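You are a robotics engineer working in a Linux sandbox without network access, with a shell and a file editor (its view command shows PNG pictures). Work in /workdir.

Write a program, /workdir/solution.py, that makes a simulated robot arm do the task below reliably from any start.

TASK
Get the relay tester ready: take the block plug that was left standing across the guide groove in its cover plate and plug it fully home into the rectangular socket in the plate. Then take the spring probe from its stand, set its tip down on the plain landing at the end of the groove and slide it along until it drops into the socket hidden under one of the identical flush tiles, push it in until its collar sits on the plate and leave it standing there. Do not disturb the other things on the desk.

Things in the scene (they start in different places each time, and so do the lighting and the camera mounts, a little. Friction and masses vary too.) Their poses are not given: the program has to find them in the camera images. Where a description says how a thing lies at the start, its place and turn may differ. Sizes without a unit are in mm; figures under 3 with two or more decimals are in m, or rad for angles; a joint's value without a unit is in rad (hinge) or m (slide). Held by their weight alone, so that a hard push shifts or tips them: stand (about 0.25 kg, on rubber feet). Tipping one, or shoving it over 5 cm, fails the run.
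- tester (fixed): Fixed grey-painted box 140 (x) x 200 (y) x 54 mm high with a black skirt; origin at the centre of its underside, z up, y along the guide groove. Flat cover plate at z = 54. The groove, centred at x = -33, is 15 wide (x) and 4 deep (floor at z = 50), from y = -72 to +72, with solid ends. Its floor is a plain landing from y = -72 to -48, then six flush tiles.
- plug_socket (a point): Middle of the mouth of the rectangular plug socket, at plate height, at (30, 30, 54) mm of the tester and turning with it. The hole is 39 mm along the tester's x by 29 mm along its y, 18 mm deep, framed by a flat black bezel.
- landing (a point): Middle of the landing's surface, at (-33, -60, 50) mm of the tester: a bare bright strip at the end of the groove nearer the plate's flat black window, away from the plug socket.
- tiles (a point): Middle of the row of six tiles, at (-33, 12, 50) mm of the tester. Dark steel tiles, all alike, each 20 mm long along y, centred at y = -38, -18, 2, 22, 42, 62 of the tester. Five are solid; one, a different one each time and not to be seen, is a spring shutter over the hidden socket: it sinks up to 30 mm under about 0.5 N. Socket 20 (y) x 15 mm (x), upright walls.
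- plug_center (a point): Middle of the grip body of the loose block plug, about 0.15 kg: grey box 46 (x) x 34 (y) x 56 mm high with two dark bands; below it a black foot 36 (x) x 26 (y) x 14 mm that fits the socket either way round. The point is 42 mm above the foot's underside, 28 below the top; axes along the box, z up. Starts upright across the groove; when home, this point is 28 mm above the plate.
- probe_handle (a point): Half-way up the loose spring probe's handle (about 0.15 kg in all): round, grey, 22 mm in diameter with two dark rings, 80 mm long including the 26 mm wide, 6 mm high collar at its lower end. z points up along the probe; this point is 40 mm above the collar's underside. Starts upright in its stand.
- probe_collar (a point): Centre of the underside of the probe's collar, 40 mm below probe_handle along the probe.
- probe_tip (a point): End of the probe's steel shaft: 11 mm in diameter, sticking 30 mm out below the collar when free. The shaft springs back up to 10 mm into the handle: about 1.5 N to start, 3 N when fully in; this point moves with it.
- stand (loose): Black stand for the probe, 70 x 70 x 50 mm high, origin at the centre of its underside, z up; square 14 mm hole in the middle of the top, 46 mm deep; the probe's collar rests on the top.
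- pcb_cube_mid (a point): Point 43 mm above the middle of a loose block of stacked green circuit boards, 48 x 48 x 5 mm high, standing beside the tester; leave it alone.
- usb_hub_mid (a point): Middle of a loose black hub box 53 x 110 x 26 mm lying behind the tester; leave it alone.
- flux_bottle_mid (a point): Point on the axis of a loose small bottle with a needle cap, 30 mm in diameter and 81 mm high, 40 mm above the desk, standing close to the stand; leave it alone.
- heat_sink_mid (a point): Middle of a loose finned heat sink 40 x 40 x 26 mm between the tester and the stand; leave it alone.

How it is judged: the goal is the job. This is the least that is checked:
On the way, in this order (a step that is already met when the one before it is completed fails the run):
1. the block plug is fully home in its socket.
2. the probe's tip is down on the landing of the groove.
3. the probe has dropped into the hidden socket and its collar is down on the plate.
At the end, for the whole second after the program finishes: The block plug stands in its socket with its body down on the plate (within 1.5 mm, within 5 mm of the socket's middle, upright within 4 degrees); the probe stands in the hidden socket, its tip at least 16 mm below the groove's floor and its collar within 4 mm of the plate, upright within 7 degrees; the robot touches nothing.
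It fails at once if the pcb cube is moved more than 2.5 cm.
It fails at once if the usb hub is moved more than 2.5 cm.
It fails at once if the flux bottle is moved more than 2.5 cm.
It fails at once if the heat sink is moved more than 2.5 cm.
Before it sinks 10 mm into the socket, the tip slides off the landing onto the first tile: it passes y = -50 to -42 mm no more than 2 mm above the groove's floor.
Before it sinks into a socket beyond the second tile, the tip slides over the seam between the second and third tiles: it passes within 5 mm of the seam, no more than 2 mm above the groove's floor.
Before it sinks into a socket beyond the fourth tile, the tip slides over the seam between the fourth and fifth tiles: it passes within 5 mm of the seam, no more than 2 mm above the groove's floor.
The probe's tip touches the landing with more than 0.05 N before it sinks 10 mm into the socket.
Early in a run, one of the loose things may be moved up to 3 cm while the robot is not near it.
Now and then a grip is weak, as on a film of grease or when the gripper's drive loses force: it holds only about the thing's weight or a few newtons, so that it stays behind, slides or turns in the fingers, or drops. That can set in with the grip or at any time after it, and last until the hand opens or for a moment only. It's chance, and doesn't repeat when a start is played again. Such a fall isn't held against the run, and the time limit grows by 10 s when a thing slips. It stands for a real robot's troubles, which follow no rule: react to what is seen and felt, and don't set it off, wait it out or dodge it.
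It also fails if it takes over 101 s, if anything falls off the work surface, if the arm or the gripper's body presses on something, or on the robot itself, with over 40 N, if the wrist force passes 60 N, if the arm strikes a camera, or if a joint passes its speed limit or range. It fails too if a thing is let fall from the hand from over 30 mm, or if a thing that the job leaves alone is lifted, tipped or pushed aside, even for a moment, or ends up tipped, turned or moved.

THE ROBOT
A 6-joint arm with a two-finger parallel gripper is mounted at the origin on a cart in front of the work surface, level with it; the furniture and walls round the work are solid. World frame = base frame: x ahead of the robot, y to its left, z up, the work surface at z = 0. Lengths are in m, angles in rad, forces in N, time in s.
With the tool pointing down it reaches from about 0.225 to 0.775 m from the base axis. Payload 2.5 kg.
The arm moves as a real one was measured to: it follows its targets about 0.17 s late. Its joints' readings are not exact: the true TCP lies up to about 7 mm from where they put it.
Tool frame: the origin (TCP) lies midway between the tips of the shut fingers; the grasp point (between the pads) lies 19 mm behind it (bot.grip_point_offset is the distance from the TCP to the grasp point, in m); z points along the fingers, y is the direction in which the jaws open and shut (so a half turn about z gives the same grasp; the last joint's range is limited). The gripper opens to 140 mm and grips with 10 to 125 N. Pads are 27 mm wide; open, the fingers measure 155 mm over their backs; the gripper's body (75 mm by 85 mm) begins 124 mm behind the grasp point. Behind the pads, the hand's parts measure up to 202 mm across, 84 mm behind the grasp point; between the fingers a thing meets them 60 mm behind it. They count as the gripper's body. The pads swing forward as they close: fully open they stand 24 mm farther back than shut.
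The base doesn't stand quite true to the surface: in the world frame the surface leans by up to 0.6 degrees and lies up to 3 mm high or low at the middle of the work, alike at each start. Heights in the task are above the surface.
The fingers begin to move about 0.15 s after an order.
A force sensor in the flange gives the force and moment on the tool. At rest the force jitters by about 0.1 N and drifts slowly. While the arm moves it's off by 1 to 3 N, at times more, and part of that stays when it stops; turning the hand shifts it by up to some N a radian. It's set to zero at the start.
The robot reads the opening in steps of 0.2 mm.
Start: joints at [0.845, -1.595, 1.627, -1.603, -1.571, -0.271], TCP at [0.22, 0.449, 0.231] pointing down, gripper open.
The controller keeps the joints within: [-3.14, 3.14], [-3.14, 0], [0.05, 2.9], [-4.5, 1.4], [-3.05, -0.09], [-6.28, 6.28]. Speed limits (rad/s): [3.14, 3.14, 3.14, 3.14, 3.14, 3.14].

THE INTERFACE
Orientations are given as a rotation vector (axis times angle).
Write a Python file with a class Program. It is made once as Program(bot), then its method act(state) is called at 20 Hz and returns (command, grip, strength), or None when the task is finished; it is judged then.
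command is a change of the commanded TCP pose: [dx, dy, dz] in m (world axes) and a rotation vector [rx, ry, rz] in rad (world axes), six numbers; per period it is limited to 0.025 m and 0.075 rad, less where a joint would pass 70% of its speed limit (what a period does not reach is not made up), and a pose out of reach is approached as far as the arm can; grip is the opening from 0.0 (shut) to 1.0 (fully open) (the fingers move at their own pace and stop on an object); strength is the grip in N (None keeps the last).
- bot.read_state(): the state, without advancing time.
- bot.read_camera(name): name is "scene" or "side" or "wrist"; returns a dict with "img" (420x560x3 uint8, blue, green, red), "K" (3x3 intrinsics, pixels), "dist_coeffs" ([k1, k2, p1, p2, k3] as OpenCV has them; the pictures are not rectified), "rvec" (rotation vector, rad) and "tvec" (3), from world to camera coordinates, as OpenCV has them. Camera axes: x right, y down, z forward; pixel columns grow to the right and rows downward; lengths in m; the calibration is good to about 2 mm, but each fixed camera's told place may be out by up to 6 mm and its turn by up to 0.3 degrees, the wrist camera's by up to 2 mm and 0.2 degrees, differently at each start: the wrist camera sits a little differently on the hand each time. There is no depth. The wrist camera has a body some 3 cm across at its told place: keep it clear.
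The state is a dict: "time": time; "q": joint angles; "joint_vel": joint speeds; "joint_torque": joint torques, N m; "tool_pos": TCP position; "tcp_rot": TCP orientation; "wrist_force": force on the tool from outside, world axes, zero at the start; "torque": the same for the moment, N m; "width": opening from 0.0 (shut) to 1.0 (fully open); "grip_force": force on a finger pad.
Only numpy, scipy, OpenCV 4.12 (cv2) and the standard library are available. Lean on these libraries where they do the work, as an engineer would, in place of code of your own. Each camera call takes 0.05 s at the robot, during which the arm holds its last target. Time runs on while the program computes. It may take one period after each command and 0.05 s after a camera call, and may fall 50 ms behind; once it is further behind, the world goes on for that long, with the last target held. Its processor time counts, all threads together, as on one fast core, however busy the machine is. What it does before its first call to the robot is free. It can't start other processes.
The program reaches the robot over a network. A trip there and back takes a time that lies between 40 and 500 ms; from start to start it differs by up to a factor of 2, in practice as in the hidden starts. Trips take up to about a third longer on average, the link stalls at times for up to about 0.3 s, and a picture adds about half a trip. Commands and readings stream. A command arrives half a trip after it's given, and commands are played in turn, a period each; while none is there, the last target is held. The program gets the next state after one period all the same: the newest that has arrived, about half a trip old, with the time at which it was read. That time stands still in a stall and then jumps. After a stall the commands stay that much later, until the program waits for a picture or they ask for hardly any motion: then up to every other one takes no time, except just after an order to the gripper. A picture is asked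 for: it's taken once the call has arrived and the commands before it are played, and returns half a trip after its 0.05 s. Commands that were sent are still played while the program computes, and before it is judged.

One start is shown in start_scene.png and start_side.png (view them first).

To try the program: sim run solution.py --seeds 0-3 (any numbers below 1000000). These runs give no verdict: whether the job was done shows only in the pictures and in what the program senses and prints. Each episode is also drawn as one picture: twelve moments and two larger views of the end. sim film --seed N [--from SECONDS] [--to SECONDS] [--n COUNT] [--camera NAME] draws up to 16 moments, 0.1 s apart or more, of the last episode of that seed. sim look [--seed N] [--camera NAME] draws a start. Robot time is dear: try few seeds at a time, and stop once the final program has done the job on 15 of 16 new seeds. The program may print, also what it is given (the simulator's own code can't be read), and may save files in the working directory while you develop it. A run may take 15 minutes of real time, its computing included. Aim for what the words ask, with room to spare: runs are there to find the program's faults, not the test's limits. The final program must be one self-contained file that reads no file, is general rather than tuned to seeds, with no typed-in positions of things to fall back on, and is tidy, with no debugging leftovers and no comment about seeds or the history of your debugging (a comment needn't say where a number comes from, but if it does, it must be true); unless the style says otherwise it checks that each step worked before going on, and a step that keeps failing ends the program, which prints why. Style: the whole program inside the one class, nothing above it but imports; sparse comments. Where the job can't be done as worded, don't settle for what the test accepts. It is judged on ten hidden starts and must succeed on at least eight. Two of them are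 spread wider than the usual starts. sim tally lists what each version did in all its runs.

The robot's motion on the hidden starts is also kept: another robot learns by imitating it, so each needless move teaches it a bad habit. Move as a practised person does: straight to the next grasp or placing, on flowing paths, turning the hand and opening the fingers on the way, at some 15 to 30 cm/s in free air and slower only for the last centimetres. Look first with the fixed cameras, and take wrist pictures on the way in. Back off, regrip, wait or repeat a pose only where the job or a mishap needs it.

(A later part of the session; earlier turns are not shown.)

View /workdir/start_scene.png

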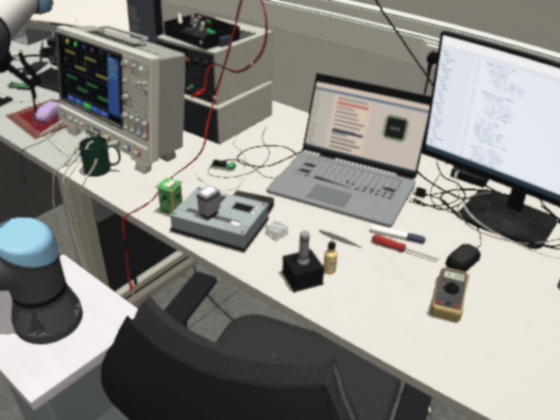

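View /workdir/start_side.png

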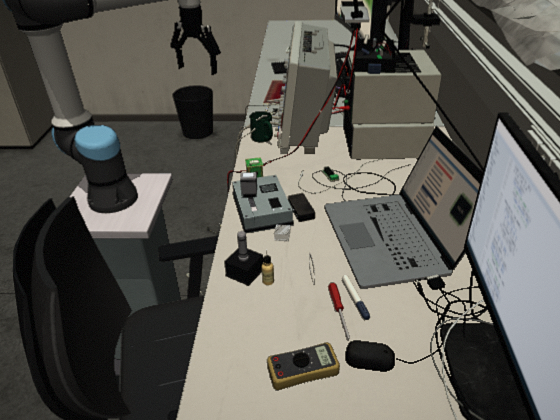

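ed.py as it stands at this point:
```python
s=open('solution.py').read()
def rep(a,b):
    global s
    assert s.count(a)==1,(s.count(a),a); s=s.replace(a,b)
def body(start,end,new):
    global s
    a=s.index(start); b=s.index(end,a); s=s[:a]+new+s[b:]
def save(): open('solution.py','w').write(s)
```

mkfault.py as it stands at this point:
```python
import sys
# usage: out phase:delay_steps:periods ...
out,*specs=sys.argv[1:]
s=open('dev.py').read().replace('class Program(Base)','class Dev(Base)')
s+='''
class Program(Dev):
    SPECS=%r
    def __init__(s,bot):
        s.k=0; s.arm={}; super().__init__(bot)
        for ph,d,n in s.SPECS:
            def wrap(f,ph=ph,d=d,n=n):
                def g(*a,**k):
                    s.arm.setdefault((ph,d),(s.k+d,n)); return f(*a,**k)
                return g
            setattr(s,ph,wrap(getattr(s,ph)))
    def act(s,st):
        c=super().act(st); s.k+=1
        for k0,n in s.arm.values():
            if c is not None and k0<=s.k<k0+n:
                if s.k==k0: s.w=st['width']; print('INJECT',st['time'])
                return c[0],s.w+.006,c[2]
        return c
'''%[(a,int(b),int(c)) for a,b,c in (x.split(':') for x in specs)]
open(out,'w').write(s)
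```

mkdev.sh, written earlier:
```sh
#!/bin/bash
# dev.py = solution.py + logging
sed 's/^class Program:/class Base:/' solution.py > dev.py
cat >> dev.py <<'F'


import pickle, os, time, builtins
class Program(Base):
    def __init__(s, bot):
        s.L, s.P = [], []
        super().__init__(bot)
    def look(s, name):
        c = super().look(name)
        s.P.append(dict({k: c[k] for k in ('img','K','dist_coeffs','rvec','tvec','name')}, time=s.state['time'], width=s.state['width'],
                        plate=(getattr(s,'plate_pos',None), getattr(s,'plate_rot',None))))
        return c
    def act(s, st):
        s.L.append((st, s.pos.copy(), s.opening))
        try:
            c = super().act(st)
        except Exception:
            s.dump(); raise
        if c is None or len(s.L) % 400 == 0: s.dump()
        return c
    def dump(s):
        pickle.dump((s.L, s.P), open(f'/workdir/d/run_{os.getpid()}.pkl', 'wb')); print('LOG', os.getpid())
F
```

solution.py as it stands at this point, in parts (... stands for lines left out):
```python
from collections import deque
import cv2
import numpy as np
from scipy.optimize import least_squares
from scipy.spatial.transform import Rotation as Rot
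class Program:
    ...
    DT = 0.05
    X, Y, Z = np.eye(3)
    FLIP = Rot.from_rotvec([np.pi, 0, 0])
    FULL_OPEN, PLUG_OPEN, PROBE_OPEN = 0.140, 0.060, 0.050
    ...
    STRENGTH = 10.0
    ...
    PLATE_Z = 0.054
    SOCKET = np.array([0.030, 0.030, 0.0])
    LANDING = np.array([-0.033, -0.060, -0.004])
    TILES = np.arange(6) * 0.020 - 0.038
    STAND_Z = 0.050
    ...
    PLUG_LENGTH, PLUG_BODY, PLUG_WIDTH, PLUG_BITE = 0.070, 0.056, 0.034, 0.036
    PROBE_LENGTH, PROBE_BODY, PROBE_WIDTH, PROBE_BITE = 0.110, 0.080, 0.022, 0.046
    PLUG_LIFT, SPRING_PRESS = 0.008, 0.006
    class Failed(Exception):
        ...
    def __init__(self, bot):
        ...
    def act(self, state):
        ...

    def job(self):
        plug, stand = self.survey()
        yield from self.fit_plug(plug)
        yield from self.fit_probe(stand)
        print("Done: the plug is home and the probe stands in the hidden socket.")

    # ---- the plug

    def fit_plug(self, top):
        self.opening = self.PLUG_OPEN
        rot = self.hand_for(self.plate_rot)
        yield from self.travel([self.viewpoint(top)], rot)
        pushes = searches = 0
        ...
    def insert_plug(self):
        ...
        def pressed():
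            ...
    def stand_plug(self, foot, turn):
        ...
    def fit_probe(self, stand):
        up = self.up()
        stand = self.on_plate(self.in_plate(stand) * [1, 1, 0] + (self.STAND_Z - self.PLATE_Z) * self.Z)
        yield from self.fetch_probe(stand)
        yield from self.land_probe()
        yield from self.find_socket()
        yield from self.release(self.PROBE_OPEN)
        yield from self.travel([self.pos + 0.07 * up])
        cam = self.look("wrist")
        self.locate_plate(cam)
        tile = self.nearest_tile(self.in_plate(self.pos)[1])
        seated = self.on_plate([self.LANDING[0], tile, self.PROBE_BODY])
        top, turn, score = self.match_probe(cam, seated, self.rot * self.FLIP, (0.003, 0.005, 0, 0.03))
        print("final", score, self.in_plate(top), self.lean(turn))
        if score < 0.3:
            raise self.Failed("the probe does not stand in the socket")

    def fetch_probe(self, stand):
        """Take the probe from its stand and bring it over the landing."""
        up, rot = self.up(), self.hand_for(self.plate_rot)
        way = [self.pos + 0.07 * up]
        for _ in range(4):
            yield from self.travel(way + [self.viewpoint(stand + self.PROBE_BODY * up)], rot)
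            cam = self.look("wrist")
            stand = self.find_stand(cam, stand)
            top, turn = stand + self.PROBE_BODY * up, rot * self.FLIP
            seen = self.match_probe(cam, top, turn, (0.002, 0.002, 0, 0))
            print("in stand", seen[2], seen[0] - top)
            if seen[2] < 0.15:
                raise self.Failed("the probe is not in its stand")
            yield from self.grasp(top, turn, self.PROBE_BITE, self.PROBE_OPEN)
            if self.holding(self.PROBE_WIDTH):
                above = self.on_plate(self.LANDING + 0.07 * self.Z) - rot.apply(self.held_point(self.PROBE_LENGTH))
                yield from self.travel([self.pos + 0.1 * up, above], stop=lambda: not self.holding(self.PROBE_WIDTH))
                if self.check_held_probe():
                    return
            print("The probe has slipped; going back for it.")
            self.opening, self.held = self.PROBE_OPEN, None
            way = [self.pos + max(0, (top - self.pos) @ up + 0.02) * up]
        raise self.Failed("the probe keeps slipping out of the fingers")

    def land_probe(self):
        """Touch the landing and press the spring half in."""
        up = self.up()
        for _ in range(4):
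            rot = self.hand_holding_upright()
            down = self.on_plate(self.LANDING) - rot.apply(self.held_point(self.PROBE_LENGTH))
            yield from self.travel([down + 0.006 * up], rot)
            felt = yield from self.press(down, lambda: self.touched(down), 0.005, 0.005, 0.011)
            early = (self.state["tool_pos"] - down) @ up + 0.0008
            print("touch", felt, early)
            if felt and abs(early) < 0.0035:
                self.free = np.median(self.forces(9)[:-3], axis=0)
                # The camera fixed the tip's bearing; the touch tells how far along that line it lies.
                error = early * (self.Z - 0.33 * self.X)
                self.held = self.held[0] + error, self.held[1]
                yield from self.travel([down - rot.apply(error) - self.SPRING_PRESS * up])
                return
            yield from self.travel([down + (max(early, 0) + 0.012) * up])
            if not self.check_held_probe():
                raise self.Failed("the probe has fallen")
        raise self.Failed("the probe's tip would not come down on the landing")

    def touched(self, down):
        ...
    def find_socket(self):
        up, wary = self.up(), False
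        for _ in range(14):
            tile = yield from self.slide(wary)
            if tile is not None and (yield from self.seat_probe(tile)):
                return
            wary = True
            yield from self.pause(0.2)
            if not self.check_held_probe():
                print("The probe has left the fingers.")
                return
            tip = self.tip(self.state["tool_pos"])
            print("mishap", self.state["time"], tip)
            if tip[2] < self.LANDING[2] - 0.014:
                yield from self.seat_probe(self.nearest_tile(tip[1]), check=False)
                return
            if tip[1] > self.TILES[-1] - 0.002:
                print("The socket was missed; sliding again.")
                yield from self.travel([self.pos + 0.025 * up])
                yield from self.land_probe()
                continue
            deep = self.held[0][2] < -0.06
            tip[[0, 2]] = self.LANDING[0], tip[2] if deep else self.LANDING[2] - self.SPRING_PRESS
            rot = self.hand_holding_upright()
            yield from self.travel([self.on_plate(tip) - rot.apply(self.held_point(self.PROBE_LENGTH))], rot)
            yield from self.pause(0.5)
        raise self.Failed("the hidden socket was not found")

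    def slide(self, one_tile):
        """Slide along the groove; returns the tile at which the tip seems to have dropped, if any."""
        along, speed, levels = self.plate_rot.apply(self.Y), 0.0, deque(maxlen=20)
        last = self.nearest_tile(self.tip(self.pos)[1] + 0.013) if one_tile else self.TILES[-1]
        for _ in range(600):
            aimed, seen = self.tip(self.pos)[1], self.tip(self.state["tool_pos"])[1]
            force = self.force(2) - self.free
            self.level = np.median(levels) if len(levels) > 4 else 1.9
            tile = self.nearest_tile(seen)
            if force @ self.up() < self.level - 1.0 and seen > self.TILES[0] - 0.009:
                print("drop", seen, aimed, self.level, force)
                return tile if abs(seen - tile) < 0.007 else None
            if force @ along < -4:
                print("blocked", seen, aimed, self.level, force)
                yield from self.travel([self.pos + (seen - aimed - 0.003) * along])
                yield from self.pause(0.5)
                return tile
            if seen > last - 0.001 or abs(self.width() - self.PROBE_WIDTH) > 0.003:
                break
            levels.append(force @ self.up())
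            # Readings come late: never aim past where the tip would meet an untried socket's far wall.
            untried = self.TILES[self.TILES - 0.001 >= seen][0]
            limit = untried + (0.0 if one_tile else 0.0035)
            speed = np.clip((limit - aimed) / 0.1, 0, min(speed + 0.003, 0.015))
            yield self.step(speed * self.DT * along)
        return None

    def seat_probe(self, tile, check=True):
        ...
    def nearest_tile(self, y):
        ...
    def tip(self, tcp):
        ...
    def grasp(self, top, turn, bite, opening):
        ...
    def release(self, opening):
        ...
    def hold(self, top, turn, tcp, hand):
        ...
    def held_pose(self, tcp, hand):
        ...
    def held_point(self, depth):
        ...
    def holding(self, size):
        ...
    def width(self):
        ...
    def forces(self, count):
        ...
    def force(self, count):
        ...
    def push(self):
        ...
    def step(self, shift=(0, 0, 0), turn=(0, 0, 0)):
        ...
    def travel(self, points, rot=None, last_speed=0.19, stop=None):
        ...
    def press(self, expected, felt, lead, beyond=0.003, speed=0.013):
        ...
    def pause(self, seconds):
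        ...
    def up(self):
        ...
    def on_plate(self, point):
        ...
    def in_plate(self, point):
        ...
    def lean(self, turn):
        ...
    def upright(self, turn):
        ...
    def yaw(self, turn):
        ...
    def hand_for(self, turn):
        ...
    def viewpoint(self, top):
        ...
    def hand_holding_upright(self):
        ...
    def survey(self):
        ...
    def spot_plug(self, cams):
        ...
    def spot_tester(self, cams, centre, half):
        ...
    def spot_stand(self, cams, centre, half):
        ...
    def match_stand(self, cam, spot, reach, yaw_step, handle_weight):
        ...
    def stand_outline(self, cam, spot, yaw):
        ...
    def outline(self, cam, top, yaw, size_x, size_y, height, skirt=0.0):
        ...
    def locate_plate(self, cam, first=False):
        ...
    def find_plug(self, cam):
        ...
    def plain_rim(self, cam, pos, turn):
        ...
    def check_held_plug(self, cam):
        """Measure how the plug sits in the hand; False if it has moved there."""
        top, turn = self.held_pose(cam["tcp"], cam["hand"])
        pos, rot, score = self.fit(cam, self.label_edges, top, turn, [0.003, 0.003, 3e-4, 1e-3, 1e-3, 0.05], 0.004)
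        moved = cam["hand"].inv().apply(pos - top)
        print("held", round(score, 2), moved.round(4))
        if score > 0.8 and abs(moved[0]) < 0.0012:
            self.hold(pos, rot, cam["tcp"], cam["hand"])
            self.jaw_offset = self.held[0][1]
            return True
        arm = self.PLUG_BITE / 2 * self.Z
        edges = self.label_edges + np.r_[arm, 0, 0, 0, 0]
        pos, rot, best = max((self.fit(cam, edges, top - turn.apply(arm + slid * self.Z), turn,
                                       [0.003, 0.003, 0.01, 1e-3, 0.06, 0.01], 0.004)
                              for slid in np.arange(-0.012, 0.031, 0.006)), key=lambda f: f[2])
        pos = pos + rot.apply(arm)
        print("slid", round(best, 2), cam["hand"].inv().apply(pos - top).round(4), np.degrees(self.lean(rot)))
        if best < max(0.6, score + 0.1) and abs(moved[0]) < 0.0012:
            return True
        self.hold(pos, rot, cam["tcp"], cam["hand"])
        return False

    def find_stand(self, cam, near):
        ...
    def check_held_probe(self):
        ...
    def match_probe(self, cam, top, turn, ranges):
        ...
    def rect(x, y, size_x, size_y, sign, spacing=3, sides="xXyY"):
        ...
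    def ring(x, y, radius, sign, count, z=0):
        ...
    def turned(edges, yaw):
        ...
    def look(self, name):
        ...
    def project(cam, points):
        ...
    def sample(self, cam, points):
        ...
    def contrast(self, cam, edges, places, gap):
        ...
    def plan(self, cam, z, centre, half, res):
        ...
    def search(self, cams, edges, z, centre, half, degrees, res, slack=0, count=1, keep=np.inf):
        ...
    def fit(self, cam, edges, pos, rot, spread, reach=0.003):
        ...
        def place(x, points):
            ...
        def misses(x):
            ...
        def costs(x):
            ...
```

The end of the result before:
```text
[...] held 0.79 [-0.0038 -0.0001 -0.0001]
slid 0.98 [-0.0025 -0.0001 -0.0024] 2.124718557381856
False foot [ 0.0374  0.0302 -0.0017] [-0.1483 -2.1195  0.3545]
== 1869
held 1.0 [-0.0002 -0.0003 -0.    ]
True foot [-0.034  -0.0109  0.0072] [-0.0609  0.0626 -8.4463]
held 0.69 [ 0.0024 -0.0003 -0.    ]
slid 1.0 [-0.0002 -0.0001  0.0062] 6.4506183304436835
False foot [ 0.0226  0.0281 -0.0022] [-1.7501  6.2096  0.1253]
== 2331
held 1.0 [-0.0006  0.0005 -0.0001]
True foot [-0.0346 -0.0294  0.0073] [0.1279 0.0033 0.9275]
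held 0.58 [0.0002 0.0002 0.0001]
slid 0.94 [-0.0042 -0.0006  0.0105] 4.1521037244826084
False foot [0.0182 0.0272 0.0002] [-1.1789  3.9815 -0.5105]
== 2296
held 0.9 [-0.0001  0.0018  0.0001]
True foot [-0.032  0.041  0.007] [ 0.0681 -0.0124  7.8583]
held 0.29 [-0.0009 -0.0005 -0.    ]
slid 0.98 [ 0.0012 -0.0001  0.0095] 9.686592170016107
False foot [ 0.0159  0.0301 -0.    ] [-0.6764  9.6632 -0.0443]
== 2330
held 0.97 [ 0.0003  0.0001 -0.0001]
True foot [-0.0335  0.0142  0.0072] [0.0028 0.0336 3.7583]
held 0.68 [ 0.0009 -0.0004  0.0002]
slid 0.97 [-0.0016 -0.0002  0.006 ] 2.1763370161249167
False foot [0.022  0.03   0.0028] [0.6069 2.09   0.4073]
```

```bash
cd /workdir; python3 - <<'E'
from ed import *
rep("if best < max(0.6, score + 0.1) and abs(moved[0]) < 0.0012:","if best < 0.6 or (best < score + 0.1 and abs(moved[0]) < 0.0012):")
save()
E
./mkdev.sh; python3 mkfault.py f1.py insert_plug:5:1 slide:25:3; python3 mkfault.py f2.py insert_plug:10:4 slide:40:8
(sim run f1.py --seeds 21,24; sim run f2.py --seeds 1,19) > o.txt; grep -v '^ *plate\|stand ' o.txt | cut -c1-140
```

```text
seed 21: ran (42.27 s, 1.15 s of it while the program computed)
  peaks (forces smoothed over 0.04 s; joint_speed as a share of its limit): {'wrist_N': 24.93, 'joint_speed': 0.22}
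  printed:
    LOG 2482
    plug 4.7833 False [-0.032   0.0426  0.    ] [ 0.1 -0.   7.4]
    held 0.87 [-0.0001  0.0017  0.0001]
    plug 7.1333 True [-0.0319  0.0407  0.0043] [0.1 0.  7.7]
    INJECT 7.7917
    insert True 0.02043492704468448 6.5271889160831105
    held 0.69 [ 0.0032 -0.0005  0.0001]
    slid 1.0 [-0.0002 -0.0002  0.0082] 6.550275363400663
    plug 9.0917 False [ 0.0227  0.0296 -0.0021] [-0.4  6.5  0. ]
    The plug has slipped or jammed; letting go of it.
    plug 13.0 False [-0.0126  0.0298 -0.    ] [-0.1  0.  -0.5]
    held 0.81 [ 0.0015 -0.0001  0.0003]
    slid 1.0 [-0.001  -0.0001  0.0062] 2.4563987036423316
    plug 14.7 False [-0.0164  0.0298 -0.0018] [-0.3  2.4 -0.8]
    The plug has slipped or jammed; letting go of it.
    plug 16.05 False [-0.0127  0.0302 -0.    ] [ 0.1 -0.  -0.7]
    held 1.0 [ 0.0003 -0.     -0.0001]
    plug 17.7083 True [-0.0125  0.0301  0.004 ] [ 0.1  0.  -0.3]
    insert True -0.0002605725347899088 5.8605244585009055
    probe 0.77 0.78 [ 0.0004 -0.0003  0.    ] [ 0.    0.21 -0.  ]
    touch True 0.0005941664498796159
    INJECT 31.9417
    drop 0.018860093990299105 0.02492871856689454 2.507565056152166 [-0.3531135   0.10487684  0.30402014]
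    seat True -0.00012204704433880294
    final 0.68359554 [-0.03291354  0.02000001  0.07999971] 0.00027882397279743536
    Done: the plug is home and the probe stands in the hidden socket.
seed 24: ran (55.49 s, 1.4 s of it while the program computed)
  peaks (forces smoothed over 0.04 s; joint_speed as a share of its limit): {'wrist_N': 33.12, 'joint_speed': 0.24}
  printed:
    LOG 2483
    plug 4.7333 False [-0.0327 -0.0156  0.    ] [ 0.1 -0.  -6. ]
    held 1.0 [ 0.0003 -0.      0.    ]
    plug 7.2583 True [-0.0326 -0.0156  0.0045] [ 0.1  0.  -5.9]
    INJECT 7.9833
    insert True 0.02136595018883781 10.793995289286437
    held 0.73 [0.0021 0.0006 0.0002]
    slid 1.0 [-0.0008  0.0001  0.0069] 3.303435073672787
    plug 9.3333 False [ 0.0256  0.0292 -0.0006] [0.  3.3 0.1]
    The plug has slipped or jammed; letting go of it.
    plug 13.4 False [-0.0114  0.029  -0.    ] [ 0.  -0.   0.3]
    held 0.98 [-0.0001  0.     -0.    ]
    plug 15.1917 True [-0.0117  0.029   0.0043] [0.1 0.1 0.4]
    insert True -0.00023840774664434842 6.310312754864662
    probe 0.71 0.71 [ 0.0004 -0.      0.    ] [0. 0. 0.]
    touch True -0.0004535434200193593
    INJECT 31.9333
    drop -0.04250957808652458 -0.03525000000000002 2.2017164049872724 [-0.12478167 -0.29850835  0.99229072]
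    seat True 0.010694470203574682
    probe 0.09 0.69 [ 0.0011 -0.0003 -0.0109] [-0.    1.93  0.  ]
    mishap 33.8333 [-0.03359173 -0.0386048  -0.00932011]
    probe 0.7 0.7 [-0.0002  0.0003 -0.    ] [0. 0. 0.]
    mishap 37.3167 [-0.03355264 -0.01862611 -0.01032625]
    probe 0.71 0.71 [0.0002 0.     0.    ] [0. 0. 0.]
    mishap 40.7167 [-0.03289698  0.00159852 -0.00988428]
    probe 0.68 0.68 [-0.0002 -0.     -0.    ] [0. 0. 0.]
    mishap 44.0667 [-0.03317715  0.02173084 -0.00982695]
    probe 0.74 0.74 [0. 0. 0.] [0. 0. 0.]
    mishap 47.3333 [-0.03297134  0.04153874 -0.01032622]
    drop 0.056497034448912554 0.061992490119073054 2.3003453670262752 [0.4894886  1.62466519 0.53258028]
    seat True 0.0013872533633874458
    final 0.70502967 [-0.03336013  0.06199985  0.08000939] 0.0026598387921542652
    Done: the plug is home and the probe stands in the hidden socket.
seed 21 drawn, picture: /workdir/pics/film_46_21.png
seed 24 drawn, picture: /workdir/pics/film_46_24.png
2 run
seed 1: ran (46.42 s, 0.93 s of it while the program computed)
  peaks (forces smoothed over 0.04 s; joint_speed as a share of its limit): {'wrist_N': 21.73, 'joint_speed': 0.22}
  printed:
    LOG 2519
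    plug 4.1667 False [-0.0338  0.0143  0.    ] [ 0.  -0.   4.3]
    held 1.0 [ 0.0003  0.0001 -0.    ]
    plug 6.4667 True [-0.0335  0.0141  0.0042] [0.  0.1 3.8]
    INJECT 7.375
    insert True 0.021696887880516647 6.563487814631328
    held 0.68 [ 0.0028 -0.0003  0.0001]
    slid 0.98 [-0.0004  0.      0.0079] 6.294850754197123
    plug 8.325 False [ 0.0222  0.0317 -0.0015] [1.8 6.  0.5]
    The plug has slipped or jammed; letting go of it.
    plug 12.275 False [-0.0111  0.0294  0.    ] [ 0.1 -0.1 -0.1]
    held 0.98 [-0. -0. -0.]
    plug 13.875 True [-0.0111  0.0295  0.0041] [ 0.1 -0.   0.2]
    insert True -0.00023244097201606588 4.7649062600982335
    probe 0.73 0.74 [0.0005 0.     0.    ] [0. 0. 0.]
    touch True 0.0015631495497782436
    INJECT 32.0833
    drop 0.038036065182665474 0.044357115268707496 1.6451461173746442 [ 0.32172308 -0.0308154   0.05072948]
    seat False -0.0030402102590118933
    probe -0.21 0.79 [ 0.      0.     -0.0056] [0. 0. 0.]
    mishap 41.9417 [-0.03373405  0.04102591 -0.0286158 ]
    seat True -0.00040960160988877376
    final 0.65849966 [-0.03317496  0.04149999  0.08000057] 0.001138357416895562
    Done: the plug is home and the probe stands in the hidden socket.
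seed 19: ran (47.26 s, 0.97 s of it while the program computed)
  peaks (forces smoothed over 0.04 s; joint_speed as a share of its limit): {'wrist_N': 24.02, 'joint_speed': 0.22}
  printed:
    LOG 2520
    plug 4.3167 False [-0.034  -0.0289 -0.    ] [ 0.1 -0.   0.7]
    held 1.0 [-0.0006  0.0005 -0.0001]
    plug 6.5167 True [-0.0338 -0.03    0.0037] [0.1 0.  0.8]
    INJECT 7.3333
    insert True 0.021650899926489425 8.11290522414031
    held 0.69 [0.0002 0.0004 0.    ]
    slid 0.97 [-0.0025 -0.0001  0.0062] 4.544856076403139
    plug 8.3333 False [0.023 0.028 0.001] [-1.2  4.4 -0.1]
    The plug has slipped or jammed; letting go of it.
    plug 11.6917 False [-0.0108  0.0297  0.    ] [ 0.1 -0.  -0.4]
    held 1.0 [ 0.0001  0.     -0.    ]
    plug 13.1667 True [-0.0108  0.0297  0.004 ] [ 0.1  0.  -0.1]
    insert True -0.0005210490025526981 3.864027981803472
    probe 0.76 0.76 [-0.0001 -0.0003 -0.    ] [0.   0.21 0.  ]
    touch True 0.0015009345146606424
    INJECT 30.1083
    drop -0.03287490371019719 -0.027468749999999976 2.2308365133836654 [-0.3582884  -0.70145987  1.1898233 ]
    probe 0.3 0.74 [-0.0001  0.0002 -0.0053] [-0.   -0.21 -0.  ]
    mishap 31.1583 [-0.03238582 -0.03371143 -0.00613306]
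    probe 0.73 0.73 [-0.0003  0.0003  0.    ] [ 0.   -0.21 -0.  ]
    mishap 33.975 [-0.03287231 -0.01869298 -0.00988291]
    probe 0.75 0.75 [ 0.0003 -0.     -0.    ] [0.   0.21 0.  ]
    mishap 37.0417 [-0.03297817  0.00172758 -0.00998138]
    probe 0.77 0.77 [0. 0. 0.] [0. 0. 0.]
    mishap 40.0083 [-0.03289182  0.02159331 -0.01031331]
    drop 0.03708303798741138 0.041773326334605974 2.3603475853960374 [-0.09343206  0.20311698  0.99940035]
    seat True -0.00030828100903664837
    final 0.82201236 [-0.03264992  0.04224989  0.07999981] 0.0011082174159629688
    Done: the plug is home and the probe stands in the hidden socket.
seed 1 drawn, picture: /workdir/pics/film_48_1.png
seed 19 drawn, picture: /workdir/pics/film_48_19.png
2 run
```

```bash
cd /workdir; python3 - <<'E'
from ed import *
import ed,re
rep('''            wary = True
            yield from self.pause(0.2)''','''            yield from self.pause(0.2)''')
rep('''            yield from self.pause(0.5)
        raise self.Failed("the hidden''','''            yield from self.pause(0.7)
            # If the grip can't press the spring in, a drop won't be felt: stop and look at each tile.
            wary = (self.force(5) - self.free) @ up < 1.9
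        raise self.Failed("the hidden''')
rep('''                yield from self.seat_probe(self.nearest_tile(tip[1]), check=False)
''','''                if tip[2] > self.PROBE_BODY - self.PROBE_LENGTH + 0.001:
                    yield from self.seat_probe(self.nearest_tile(tip[1]), check=False)
''')
rep("press the spring half in","press the spring part-way in")
body('''        yield from self.travel([self.pos + 0.07 * up])
        cam = self.look("wrist")''','    def fetch_probe','''        yield from self.travel([self.pos + 0.07 * up])

''')
body('        print("Done:','    # ---- the plug','''        self.inspect()

    def inspect(self):
        cam = self.look("wrist")
        self.locate_plate(cam)
        tile = self.nearest_tile(self.in_plate(self.pos)[1])
        seated = self.on_plate([self.LANDING[0], tile, self.PROBE_BODY])
        turn = self.hand_for(self.plate_rot) * self.FLIP
        if self.match_probe(cam, seated, turn, (0.003, 0.005, 0, 0.03))[2] < 0.25:
            raise self.Failed("the probe does not stand in the socket")
        plug = self.find_plug(cam)
        if plug and np.linalg.norm(self.in_plate(plug[0]) - self.SOCKET - self.PLUG_BODY * self.Z) > 0.005:
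            raise self.Failed("the plug is no longer home")
        print(f"Done: the plug is {'home' if plug else 'out of sight but was felt home'}, "
              f"and the probe stands in the socket at y = {1000 * tile:.0f} mm.")

''')
rep('''            print("mishap", self.state["time"], tip)
''','''            print("The slide did not go as expected; the probe's place was measured again.")
''')
rep('''            yield from self.travel([down + (max(early, 0) + 0.012) * up])
''','''            print("The tip did not meet the landing where it should; looking again.")
            yield from self.travel([down + (max(early, 0) + 0.012) * up])
''')
open('withprints.py','w').write(ed.s)
ed.s=re.sub(r'\n +print\("(plug|insert|in stand|touch|drop|blocked|seat|plate|held|slid|stand|probe)",.*','',ed.s)
save()
E
cat solution.py; awk 'length>120{print FILENAME": "FNR}' solution.py
```

```text
from collections import deque

import cv2
import numpy as np
from scipy.optimize import least_squares
from scipy.spatial.transform import Rotation as Rot


class Program:
    """Plugs the block plug into the relay tester, then finds the hidden socket with the probe."""

    DT = 0.05
    X, Y, Z = np.eye(3)
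    FLIP = Rot.from_rotvec([np.pi, 0, 0])
    FULL_OPEN, PLUG_OPEN, PROBE_OPEN = 0.140, 0.060, 0.050
    # A light grip lets a held thing give way before the wrist is overloaded.
    STRENGTH = 10.0

    # Tester points count from the middle of the plate's surface.
    PLATE_Z = 0.054
    SOCKET = np.array([0.030, 0.030, 0.0])
    LANDING = np.array([-0.033, -0.060, -0.004])
    TILES = np.arange(6) * 0.020 - 0.038
    STAND_Z = 0.050

    # A plug or probe pose is that of its top face; the bite is how far the fingertips reach below it.
    PLUG_LENGTH, PLUG_BODY, PLUG_WIDTH, PLUG_BITE = 0.070, 0.056, 0.034, 0.036
    PROBE_LENGTH, PROBE_BODY, PROBE_WIDTH, PROBE_BITE = 0.110, 0.080, 0.022, 0.046
    PLUG_LIFT, SPRING_PRESS = 0.008, 0.006

    class Failed(Exception):
        pass

    def __init__(self, bot):
        cv2.setNumThreads(1)
        rect, ring = self.rect, self.ring
        marks = [rect(30, 30, 51, 41, 1), rect(30, -50, 30, 50, 1), rect(-33, 12, 15, 120, 1, 5, "xX")]
        self.plate_coarse = np.vstack(marks + [rect(-33, -60, 15, 24, -1)])
        self.plate_edges = np.vstack(
            marks + [rect(0, 0, 140, 200, 0, 6)]
            + [ring(x, y, 4, 1, 8) for x in (-62, 62) for y in (-92, 92)]
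            + [ring(x, -83.5, 3.5, -1, 6) for x in (18, 42)])
        self.label_edges = rect(0, 0, 30, 20, -1, 1.5)
        rings = np.vstack([ring(0, 0, 11, 1, 30, z) for z in (-16, -61)])
        self.probe_rings = rings[rings[:, 3] > 0.4]

        self.bot = bot
        self.state = bot.read_state()
        self.pos = np.array(self.state["tool_pos"], float)
        self.rot = Rot.from_rotvec(self.state["tcp_rot"])
        self.opening = self.FULL_OPEN
        self.states = deque([self.state], 10)
        self.mount = self.plate_pos = self.plate_rot = self.held = self.free = self.level = None
        self.jaw_offset = 0.0
        self.steps = self.job()

    def act(self, state):
        if state["time"] > self.state["time"]:
            self.states.append(state)
        self.state = state
        try:
            command = next(self.steps)
        except StopIteration:
            return None
        except self.Failed as why:
            print("Giving up:", why)
            return None
        return command, self.opening / self.FULL_OPEN, self.STRENGTH

    def job(self):
        plug, stand = self.survey()
        yield from self.fit_plug(plug)
        yield from self.fit_probe(stand)
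        self.inspect()

    def inspect(self):
        cam = self.look("wrist")
        self.locate_plate(cam)
        tile = self.nearest_tile(self.in_plate(self.pos)[1])
        seated = self.on_plate([self.LANDING[0], tile, self.PROBE_BODY])
        turn = self.hand_for(self.plate_rot) * self.FLIP
        if self.match_probe(cam, seated, turn, (0.003, 0.005, 0, 0.03))[2] < 0.25:
            raise self.Failed("the probe does not stand in the socket")
        plug = self.find_plug(cam)
        if plug and np.linalg.norm(self.in_plate(plug[0]) - self.SOCKET - self.PLUG_BODY * self.Z) > 0.005:
            raise self.Failed("the plug is no longer home")
        print(f"Done: the plug is {'home' if plug else 'out of sight but was felt home'}, "
              f"and the probe stands in the socket at y = {1000 * tile:.0f} mm.")

    # ---- the plug

    def fit_plug(self, top):
        self.opening = self.PLUG_OPEN
        rot = self.hand_for(self.plate_rot)
        yield from self.travel([self.viewpoint(top)], rot)
        pushes = searches = 0
        for attempt in range(16):
            cam = self.look("wrist")
            self.locate_plate(cam, first=attempt == 0)
            holding = self.holding(self.PLUG_WIDTH)
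            firm = holding and self.check_held_plug(cam)
            pose = self.held_pose(cam["tcp"], cam["hand"]) if holding else self.find_plug(cam)
            if pose is None:
                if searches == 2:
                    raise self.Failed("the plug is not to be seen standing on the tester")
                view = self.viewpoint(self.on_plate([-0.05, (0.02, -0.03)[searches], self.PLUG_LENGTH + 0.01]))
                yield from self.travel([self.pos + max(0, view[2] - self.pos[2]) * self.Z, view], rot)
                searches += 1
                continue
            top, turn = pose
            foot = self.in_plate(top - self.PLUG_LENGTH * turn.apply(self.Z))
            entered = np.hypot(*(foot - self.SOCKET)[:2]) < 0.005 and foot[2] < -0.006 and self.lean(turn) < 0.1
            if entered and foot[2] < self.PLUG_BODY - self.PLUG_LENGTH + 0.001 and firm == holding:
                break
            if not holding:
                yield from self.grasp(top, turn, self.PLUG_BITE, self.PLUG_OPEN)
                yield from self.travel([self.pos + (self.PLUG_LIFT - min(foot[2], 0)) * self.up()])
                pushes = 0
            elif firm and pushes < 2 and not entered:
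                pushes += 1
                if (yield from self.insert_plug()):
                    break
            else:
                print("The plug has slipped or jammed; letting go of it.")
                if not entered:
                    yield from self.stand_plug(foot, turn)
                yield from self.release(self.PLUG_OPEN)
                yield from self.pause(0.3)
        else:
            raise self.Failed("the plug would not go home")
        yield from self.release(self.PROBE_OPEN)

    def insert_plug(self):
        """True if the plug was felt to stop at the depth of its home."""
        up, rot, free = self.up(), self.hand_holding_upright(), self.free
        mouth = self.on_plate(self.SOCKET) - rot.apply(self.held_point(self.PLUG_LENGTH))
        home = mouth - (self.PLUG_LENGTH - self.PLUG_BODY) * up

        def pressed():
            return ((self.forces(2) - free) @ up).min() > 3.5

        rise = (mouth - self.pos) @ up + 0.003
        if rise > 0:
            yield from self.travel([self.pos + rise * up])
            yield from self.pause(0.3)
        yield self.step()
        yield from self.travel([mouth + self.PLUG_LIFT * up, mouth + 0.005 * up], rot, stop=pressed)
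        felt = yield from self.press(home, pressed, 0.0008, speed=0.012)
        short = (self.state["tool_pos"] - home) @ up
        if short > 0.0015:
            yield from self.travel([self.pos + max(short - (self.pos - home) @ up, 0) * up])
        return felt and short < 0.0015

    def stand_plug(self, foot, turn):
        """Set the plug down on solid plate; let go on the socket's rim it would topple."""
        up, spot, rot = self.up(), foot * [1, 1, 0], self.rot
        by_socket = np.all(abs(foot - self.SOCKET)[:2] < (0.042, 0.035))
        if by_socket:
            spot[0] = -0.014
        if self.lean(turn) > 0.15:
            rot = self.upright(turn) * self.held[1].inv()
        elif foot[2] < 0.002 and not by_socket:
            return
        down = self.on_plate(spot) - rot.apply(self.held_point(self.PLUG_LENGTH))
        yield from self.travel([self.pos + 0.007 * up, down + 0.008 * up] if by_socket else [down + 0.005 * up], rot)
        yield from self.pause(0.3)
        yield from self.press(down, lambda: self.touched(down + 0.01 * up), 0.002, 0.006, 0.007)

    # ---- the probe

    def fit_probe(self, stand):
        up = self.up()
        stand = self.on_plate(self.in_plate(stand) * [1, 1, 0] + (self.STAND_Z - self.PLATE_Z) * self.Z)
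        yield from self.fetch_probe(stand)
        yield from self.land_probe()
        yield from self.find_socket()
        yield from self.release(self.PROBE_OPEN)
        yield from self.travel([self.pos + 0.07 * up])

    def fetch_probe(self, stand):
        """Take the probe from its stand and bring it over the landing."""
        up, rot = self.up(), self.hand_for(self.plate_rot)
        way = [self.pos + 0.07 * up]
        for _ in range(4):
            yield from self.travel(way + [self.viewpoint(stand + self.PROBE_BODY * up)], rot)
            cam = self.look("wrist")
            stand = self.find_stand(cam, stand)
            top, turn = stand + self.PROBE_BODY * up, rot * self.FLIP
            seen = self.match_probe(cam, top, turn, (0.002, 0.002, 0, 0))
            if seen[2] < 0.15:
                raise self.Failed("the probe is not in its stand")
            yield from self.grasp(top, turn, self.PROBE_BITE, self.PROBE_OPEN)
            if self.holding(self.PROBE_WIDTH):
                above = self.on_plate(self.LANDING + 0.07 * self.Z) - rot.apply(self.held_point(self.PROBE_LENGTH))
                yield from self.travel([self.pos + 0.1 * up, above], stop=lambda: not self.holding(self.PROBE_WIDTH))
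                if self.check_held_probe():
                    return
            print("The probe has slipped; going back for it.")
            self.opening, self.held = self.PROBE_OPEN, None
            way = [self.pos + max(0, (top - self.pos) @ up + 0.02) * up]
        raise self.Failed("the probe keeps slipping out of the fingers")

    def land_probe(self):
        """Touch the landing and press the spring part-way in."""
        up = self.up()
        for _ in range(4):
            rot = self.hand_holding_upright()
            down = self.on_plate(self.LANDING) - rot.apply(self.held_point(self.PROBE_LENGTH))
            yield from self.travel([down + 0.006 * up], rot)
            felt = yield from self.press(down, lambda: self.touched(down), 0.005, 0.005, 0.011)
            early = (self.state["tool_pos"] - down) @ up + 0.0008
            if felt and abs(early) < 0.0035:
                self.free = np.median(self.forces(9)[:-3], axis=0)
                # The camera fixed the tip's bearing; the touch tells how far along that line it lies.
                error = early * (self.Z - 0.33 * self.X)
                self.held = self.held[0] + error, self.held[1]
                yield from self.travel([down - rot.apply(error) - self.SPRING_PRESS * up])
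                return
            print("The tip did not meet the landing where it should; looking again.")
            yield from self.travel([down + (max(early, 0) + 0.012) * up])
            if not self.check_held_probe():
                raise self.Failed("the probe has fallen")
        raise self.Failed("the probe's tip would not come down on the landing")

    def touched(self, down):
        recent = self.forces(9) @ self.up()
        near = (self.state["tool_pos"] - down) @ self.up() < 0.006
        return recent[-2:].min() - np.median(recent[:-2]) > (0.9 if near else 3.0)

    def find_socket(self):
        up, wary = self.up(), False
        for _ in range(14):
            tile = yield from self.slide(wary)
            if tile is not None and (yield from self.seat_probe(tile)):
                return
            yield from self.pause(0.2)
            if not self.check_held_probe():
                print("The probe has left the fingers.")
                return
            tip = self.tip(self.state["tool_pos"])
            print("The slide did not go as expected; the probe's place was measured again.")
            if tip[2] < self.LANDING[2] - 0.014:
                if tip[2] > self.PROBE_BODY - self.PROBE_LENGTH + 0.001:
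                    yield from self.seat_probe(self.nearest_tile(tip[1]), check=False)
                return
            if tip[1] > self.TILES[-1] - 0.002:
                print("The socket was missed; sliding again.")
                yield from self.travel([self.pos + 0.025 * up])
                yield from self.land_probe()
                continue
            deep = self.held[0][2] < -0.06
            tip[[0, 2]] = self.LANDING[0], tip[2] if deep else self.LANDING[2] - self.SPRING_PRESS
            rot = self.hand_holding_upright()
            yield from self.travel([self.on_plate(tip) - rot.apply(self.held_point(self.PROBE_LENGTH))], rot)
            yield from self.pause(0.7)
            # If the grip can't press the spring in, a drop won't be felt: stop and look at each tile.
            wary = (self.force(5) - self.free) @ up < 1.9
        raise self.Failed("the hidden socket was not found")

    def slide(self, one_tile):
        """Slide along the groove; returns the tile at which the tip seems to have dropped, if any."""
        along, speed, levels = self.plate_rot.apply(self.Y), 0.0, deque(maxlen=20)
        last = self.nearest_tile(self.tip(self.pos)[1] + 0.013) if one_tile else self.TILES[-1]
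        for _ in range(600):
            aimed, seen = self.tip(self.pos)[1], self.tip(self.state["tool_pos"])[1]
            force = self.force(2) - self.free
            self.level = np.median(levels) if len(levels) > 4 else 1.9
            tile = self.nearest_tile(seen)
            if force @ self.up() < self.level - 1.0 and seen > self.TILES[0] - 0.009:
                return tile if abs(seen - tile) < 0.007 else None
            if force @ along < -4:
                yield from self.travel([self.pos + (seen - aimed - 0.003) * along])
                yield from self.pause(0.5)
                return tile
            if seen > last - 0.001 or abs(self.width() - self.PROBE_WIDTH) > 0.003:
                break
            levels.append(force @ self.up())
            # Readings come late: never aim past where the tip would meet an untried socket's far wall.
            untried = self.TILES[self.TILES - 0.001 >= seen][0]
            limit = untried + (0.0 if one_tile else 0.0035)
            speed = np.clip((limit - aimed) / 0.1, 0, min(speed + 0.003, 0.015))
            yield self.step(speed * self.DT * along)
        return None

    def seat_probe(self, tile, check=True):
        up = self.up()
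        over = self.pos + (tile - self.tip(self.pos)[1]) * self.plate_rot.apply(self.Y)
        home = over - (self.tip(over)[2] + self.PROBE_LENGTH - self.PROBE_BODY) * up
        yield from self.travel([over - 0.002 * check * up])
        if check and (self.force(4) - self.free) @ up > self.level - 0.8:
            return False
        felt = yield from self.press(home, lambda: self.push() > self.free @ up + 4, 0.0007, speed=0.02)
        return felt and (self.state["tool_pos"] - home) @ up < 0.003

    def nearest_tile(self, y):
        return self.TILES[np.argmin(abs(self.TILES - y))]

    def tip(self, tcp):
        return self.in_plate(tcp + self.rot.apply(self.held_point(self.PROBE_LENGTH)))

    # ---- the hand

    def grasp(self, top, turn, bite, opening):
        rot, axis = self.hand_for(turn), turn.apply(self.Z)
        goal = top - bite * axis - self.jaw_offset * rot.apply(self.Y)
        away = self.pos - goal
        way = [goal + (bite + 0.006) * axis]
        if away @ axis < bite:
            astride = np.linalg.norm(np.cross(away, axis)) < 0.008 and self.opening > 0
< truncated lines 310-454 >
...max(found, key=lambda f: f[0])
        if best[0] < 0.45:
            raise self.Failed("the tester is not to be seen")
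        self.plate_rot, self.plate_pos = Rot.from_euler("z", best[1]), best[2:]

    def spot_stand(self, cams, centre, half):
        dark = 0
        for cam in cams:
            image, grid = self.plan(cam, self.STAND_Z / 2, centre, half, 0.005)
            dark = dark + np.log(cv2.blur(image, (35, 35)) / cv2.blur(image, (11, 11)))
        peaks = map(tuple, np.argwhere(dark == cv2.dilate(dark, np.ones((11, 11)))))
        found = []
        for peak in sorted(peaks, key=lambda k: -dark[k])[:12]:
            views = [self.match_stand(cam, grid[peak] + self.STAND_Z / 2 * self.Z, 0.024, 15, 0.5) for cam in cams]
            found.append((np.mean([v[0] for v in views]), np.mean([v[1] for v in views], axis=0)))
        score, spot = max(found, key=lambda f: f[0])
        if score < 0.8:
            raise self.Failed("the probe's stand is not to be seen")
        return spot

    def match_stand(self, cam, spot, reach, yaw_step, handle_weight):
        span = np.arange(-reach, reach + 0.002, 0.004)
        places = spot + np.stack(np.meshgrid(span, span, [0]), -1).reshape(-1, 1, 3)
        side = np.cross(self.Z, cam["eye"] - spot)
        side /= np.linalg.norm(side)
        handle = np.array([[*(s * 0.011 * side + z * self.Z), *(s * side), 1]
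                           for s in (-1, 1) for z in np.linspace(0.045, 0.078, 10)])
        bonus = handle_weight * self.contrast(cam, handle, places, 0.004)
        found = []
        for yaw in np.radians(np.arange(0, 90, yaw_step)):
            score = bonus + self.contrast(cam, self.turned(self.stand_outline(cam, spot, yaw), yaw), places, 0.004)
            found.append((score.max(), places[score.argmax(), 0], yaw))
        return max(found, key=lambda f: f[0])

    def stand_outline(self, cam, spot, yaw):
        return self.outline(cam, spot, yaw, 70, 70, self.STAND_Z, skirt=0.0015)

    def outline(self, cam, top, yaw, size_x, size_y, height, skirt=0.0):
        """A dark box's outline as this camera sees it, about the middle of its top."""
        edges = self.rect(0, 0, size_x, size_y, 1, 5)
        eye = Rot.from_euler("z", -yaw).apply(cam["eye"] - top)
        facing = ((eye - edges[:, :3]) * edges[:, 3:6]).sum(1) > 0
        edges[facing, :3] += skirt * edges[facing, 3:6] - height * self.Z
        return edges

    # ---- measuring with the wrist camera

    def locate_plate(self, cam, first=False):
        pos, rot, tilt = self.plate_pos, self.plate_rot, 0.002
        if first:
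            _, pos, yaw = self.search([cam], self.plate_coarse, pos[2], pos, (0.12, 0.12),
                                      np.degrees(self.yaw(rot)) + np.arange(-6, 7, 2), 0.002, keep=0.04)[0]
            rot, tilt = Rot.from_euler("z", yaw), 0.015
        pos, rot, score = self.fit(cam, self.plate_edges, pos, rot, [0.01, 0.01, 0.005, tilt, tilt, 0.05], 0.004)
        if score > 0.35:
            self.plate_pos, self.plate_rot = pos, rot
        elif first:
            raise self.Failed("the wrist camera cannot make out the tester")

    def find_plug(self, cam):
        """The loose plug's pose, from the white label on its top."""
        found = []
        for height in (self.PLUG_LENGTH, self.PLUG_BODY):
            for _, pos, yaw in self.search([cam], self.label_edges, self.plate_pos[2] + height, self.plate_pos,
                                           (0.12, 0.12), np.arange(-90, 90, 10), 0.0015, count=3):
                pos = pos - (self.in_plate(pos)[2] - height) * self.up()
                pos, turn, score = self.fit(cam, self.label_edges, pos, self.upright(Rot.from_euler("z", yaw)),
                                            [0.01, 0.01, 1e-4, 1e-4, 1e-4, 0.1])
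                off = np.hypot(*(self.in_plate(pos) - self.SOCKET)[:2])
                if not self.plain_rim(cam, pos, turn):
                    continue
                if height == self.PLUG_LENGTH and off > 0.02 and score > 0.8:
                    return pos, turn
                # Upright, it either stands clear of the socket or is down in it.
                if (off > 0.012) if height == self.PLUG_LENGTH else (off < 0.004):
                    found.append((pos, turn, score + 0.3 * (score > 0.7)))
                pos, turn, score = self.fit(cam, self.label_edges, pos, turn, [0.01, 0.01, 0.006, 0.15, 0.15, 0.1], 0.004)
                if 0.052 < self.in_plate(pos)[2] < 0.08 and score > 0.85:
                    found.append((pos, turn, score))
        pos, turn, score = max(found, key=lambda f: f[2], default=(0, 0, 0))
        return (pos, turn) if score > 0.8 else None

    def plain_rim(self, cam, pos, turn):
        """Tells the label, with its wide grey rim, from the socket's floor inside the narrow bezel."""
        near, far = (self.sample(cam, pos + turn.apply(self.label_edges[:, :3] + d * self.label_edges[:, 3:6])[None])
                     for d in (0.002, 0.0055))
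        return np.median((far + 5) / (near + 5)) < 1.2

    def check_held_plug(self, cam):
        """Measure how the plug sits in the hand; False if it has moved there."""
        top, turn = self.held_pose(cam["tcp"], cam["hand"])
        pos, rot, score = self.fit(cam, self.label_edges, top, turn, [0.003, 0.003, 3e-4, 1e-3, 1e-3, 0.05], 0.004)
        moved = cam["hand"].inv().apply(pos - top)
        if score > 0.8 and abs(moved[0]) < 0.0012:
            self.hold(pos, rot, cam["tcp"], cam["hand"])
            self.jaw_offset = self.held[0][1]
            return True
        arm = self.PLUG_BITE / 2 * self.Z
        edges = self.label_edges + np.r_[arm, 0, 0, 0, 0]
        pos, rot, best = max((self.fit(cam, edges, top - turn.apply(arm + slid * self.Z), turn,
                                       [0.003, 0.003, 0.01, 1e-3, 0.06, 0.01], 0.004)
                              for slid in np.arange(-0.012, 0.031, 0.006)), key=lambda f: f[2])
        pos = pos + rot.apply(arm)
        if best < 0.6 or (best < score + 0.1 and abs(moved[0]) < 0.0012):
            return True
        self.hold(pos, rot, cam["tcp"], cam["hand"])
        return False

    def find_stand(self, cam, near):
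        _, spot, yaw = self.match_stand(cam, near, 0.052, 10, 0)
        pos, _, score = self.fit(cam, self.stand_outline(cam, spot, yaw), spot, self.upright(Rot.from_euler("z", yaw)),
                                 [0.01, 0.01, 0.001, 1e-4, 1e-4, 0.1], 0.005)
        if score < 0.4:
            raise self.Failed("the wrist camera cannot make out the stand")
        return pos

    def check_held_probe(self):
        """Measure the plate and how the probe sits in the hand; False if it is gone."""
        if not self.holding(self.PROBE_WIDTH):
            return False
        cam = self.look("wrist")
        self.locate_plate(cam)
        before = self.held_pose(cam["tcp"], cam["hand"])
        near = self.match_probe(cam, *before, (0.0007, 0.002, 0, 0.015))
        far = self.match_probe(cam, *before, (0, 0.002, 0.045, 0.3))
        top, turn, score = near if near[2] > 0.75 * far[2] else far
        if score > 0.25:
            self.hold(top, turn, cam["tcp"], cam["hand"])
        return self.holding(self.PROBE_WIDTH)

    def match_probe(self, cam, top, turn, ranges):
        """Best pose by the handle's dark rings, over shifts along its axes and a swing about the jaws' axis."""
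        pivot, outward, axes = -0.023 * self.Z, self.probe_rings[:, 3:6], turn.as_matrix().T
        black = np.percentile(self.plan(cam, top[2], top, (0.05, 0.05), 0.002)[0] - 15, 3)
        best, steps = np.zeros(4), np.array([0.0007, 0.001, 0.0015, 0.015])
        free = np.array(ranges) > 0
        for reach, step in ((ranges, steps), (steps * free, steps / 4)):
            grid = [b + np.arange(-round(r / s), round(r / s) + 1) * s for b, r, s in zip(best, reach, step)]
            poses = np.stack(np.meshgrid(*grid), -1).reshape(-1, 4)
            swings = Rot.from_rotvec(poses[:, 3:] * self.Y).as_matrix().transpose(0, 2, 1)
            rings = poses[:, None, :3] - pivot + self.probe_rings[:, :3]
            inner, line, outer = (
                np.log(np.maximum(self.sample(cam, top + (pivot + (rings + d * outward) @ swings) @ axes) - black, 0) + 20)
                for d in (-0.0012, 0, 0.0012))
            scores = np.tanh((np.minimum(inner, outer) - line) / 0.2).mean(1)
            scores -= np.minimum(abs(poses[:, 3]), 0.12)
            best = poses[scores.argmax()]
        swing = Rot.from_rotvec(best[3] * self.Y)
        return top + turn.apply(pivot + swing.apply(best[:3] - pivot)), turn * swing, scores.max()

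    # ---- image tools; an edge model has rows of point, outward normal, sign of the outward brightness step

    @staticmethod
    def rect(x, y, size_x, size_y, sign, spacing=3, sides="xXyY"):
        rows = []
        for side in sides:
            normal = np.array({"x": (-1, 0), "X": (1, 0), "y": (0, -1), "Y": (0, 1)}[side])
            along = abs(normal[::-1])
            half = along @ (size_x, size_y) / 2 - 1.5
            for t in np.linspace(-half, half, int(2 * half / spacing) + 1):
                point = (x, y) + normal * (size_x, size_y) / 2 + t * along
                rows.append([*point / 1000, 0, *normal, 0, sign])
        return np.array(rows)

    @staticmethod
    def ring(x, y, radius, sign, count, z=0):
        angles = np.arange(count) * 2 * np.pi / count
        normals = np.c_[np.cos(angles), np.sin(angles), np.zeros(count)]
        return np.c_[((x, y, z) + radius * normals) / 1000, normals, np.full(count, sign)]

    @staticmethod
    def turned(edges, yaw):
        turn = Rot.from_euler("z", yaw)
        return np.c_[turn.apply(edges[:, :3]), turn.apply(edges[:, 3:6]), edges[:, 6]]

    def look(self, name):
        cam = dict(self.bot.read_camera(name), name=name)
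        to_world = Rot.from_rotvec(cam["rvec"]).inv()
        cam["to_world"], cam["eye"] = to_world.as_matrix(), -to_world.apply(cam["tvec"])
        cam["grey"] = cv2.cvtColor(cam["img"], cv2.COLOR_BGR2GRAY).astype(np.float32)
        if name == "wrist":
            if self.mount is None:
                self.mount = to_world.inv().apply(self.pos - cam["eye"]), to_world.inv() * self.rot
            cam["tcp"], cam["hand"] = cam["eye"] + to_world.apply(self.mount[0]), to_world * self.mount[1]
        return cam

    @staticmethod
    def project(cam, points):
        local = (points - cam["eye"]) @ cam["to_world"]
        xy = local[..., :2] / local[..., 2:]
        r2 = xy[..., :1] ** 2 + xy[..., 1:] ** 2
        k1, k2, _, _, k3 = cam["dist_coeffs"]
        return xy * (1 + r2 * (k1 + r2 * (k2 + r2 * k3))) * np.diag(cam["K"])[:2] + cam["K"][:2, 2]

    def sample(self, cam, points):
        pixels = self.project(cam, points).astype(np.float32)
        return cv2.remap(cam["grey"], pixels, None, cv2.INTER_LINEAR, borderMode=cv2.BORDER_REPLICATE)

    def contrast(self, cam, edges, places, gap):
        outer, inner = (np.log(15 + self.sample(cam, places + edges[:, :3] + d * edges[:, 3:6])) for d in (gap, -gap))
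        return (np.tanh((outer - inner) / 0.4) * edges[:, 6]).mean(-1)

    def plan(self, cam, z, centre, half, res):
        """Brightness of a level plane, seen from above."""
        x, y = (centre[i] + np.arange(-half[i], half[i] + res / 2, res) for i in (0, 1))
        grid = np.stack(np.meshgrid(x, y, [z], indexing="ij"), -1)[:, :, 0]
        return self.sample(cam, grid) + 15, grid

    def search(self, cams, edges, z, centre, half, degrees, res, slack=0, count=1, keep=np.inf):
        """Best distinct (score, place, yaw) of a flat edge model on a level plane."""
        fields = []
        for cam in cams:
            image, grid = self.plan(cam, z, centre, half, res)
            gx, gy = np.gradient(cv2.GaussianBlur(np.log(image), (0, 0), 0.8))
            size = np.hypot(gx, gy) + 0.03
            fields.append((gx / size, gy / size))
        yaws, maps = np.radians(degrees), []
        for yaw in yaws:
            turn = Rot.from_euler("z", yaw)
            cells = np.rint(turn.apply(edges[:, :3])[:, :2] / res).astype(int)
            mid = abs(cells).max()
            kernel = np.zeros((2 * mid + 1, 2 * mid + 1, 3), np.float32)
            np.add.at(kernel, tuple((cells + mid).T), turn.apply(edges[:, 3:6]) * edges[:, 6:] / len(edges))
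            votes = [sum(cv2.filter2D(field[i], -1, kernel[..., i], borderType=cv2.BORDER_CONSTANT) for i in (0, 1))
                     for field in fields]
            maps.append(sum(0.8 * cv2.dilate(v, np.ones((2 * slack + 1,) * 2)) + 0.2 * v for v in votes) / len(cams))
        score, which = np.max(maps, axis=0), np.argmax(maps, axis=0)
        score[np.linalg.norm(grid[..., :2] - centre[:2], axis=2) > keep] = -1
        found = []
        for _ in range(count):
            k = np.unravel_index(score.argmax(), score.shape)
            found.append((score[k], grid[k], yaws[which[k]]))
            score[np.linalg.norm(grid - grid[k], axis=2) < 8 * res] = -1
        return found

    def fit(self, cam, edges, pos, rot, spread, reach=0.003):
        """Pull a model onto the picture's edges; returns its pose and the share of edges that agree."""
        def place(x, points):
            return points @ (Rot.from_rotvec(x[3:]) * rot).as_matrix().T + pos + x[:3]

        def misses(x):
            return ((self.project(cam, place(x, points)) - targets) * normals).sum(1)

        def costs(x):
            return np.r_[300 * span * np.arctan(misses(x) / (300 * span)), 0.5 * x / spread]

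        x, rows = np.zeros(6), np.arange(len(edges))
        for span in (reach, 0.6 * reach, 0.0015, 0.0012):
            s = np.arange(-span - 0.0005, span + 0.00051, 0.00025)
            values = self.sample(cam, place(x, edges[:, None, :3] + s[:, None] * edges[:, None, 3:6]))
            slope, s = values[:, 4:] - values[:, :-4], s[2:-2]
            slope = np.where(edges[:, 6:] == 0, abs(slope), slope * edges[:, 6:])
            k = (slope * (1 - 0.5 * (s / span) ** 2)).argmax(1)
            weights = np.maximum(slope - 0.4 * slope[rows, k, None], 0) * (abs(s - s[k, None]) < 0.0013) + 1e-9
            offsets = weights @ s / weights.sum(1)
            clear = slope[rows, k] > 4 + 0.04 * values[rows, k + 2]
            if clear.sum() < 8:
                return pos, rot, 0.0
            points, outward = edges[clear, :3], edges[clear, 3:6]
            targets = self.project(cam, place(x, points + offsets[clear, None] * outward))
            along = (self.project(cam, place(x, points + 0.001 * np.cross(self.Z, outward)))
                     - self.project(cam, place(x, points)))
            normals = along[:, ::-1] * (1, -1) / np.linalg.norm(along, axis=1, keepdims=True)
            x = least_squares(costs, x, x_scale=spread, max_nfev=8).x
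        agree = (abs(misses(x)) < 0.6).sum() / len(edges)
        return pos + x[:3], Rot.from_rotvec(x[3:]) * rot, agree
solution.py: 440
solution.py: 530
solution.py: 596
```

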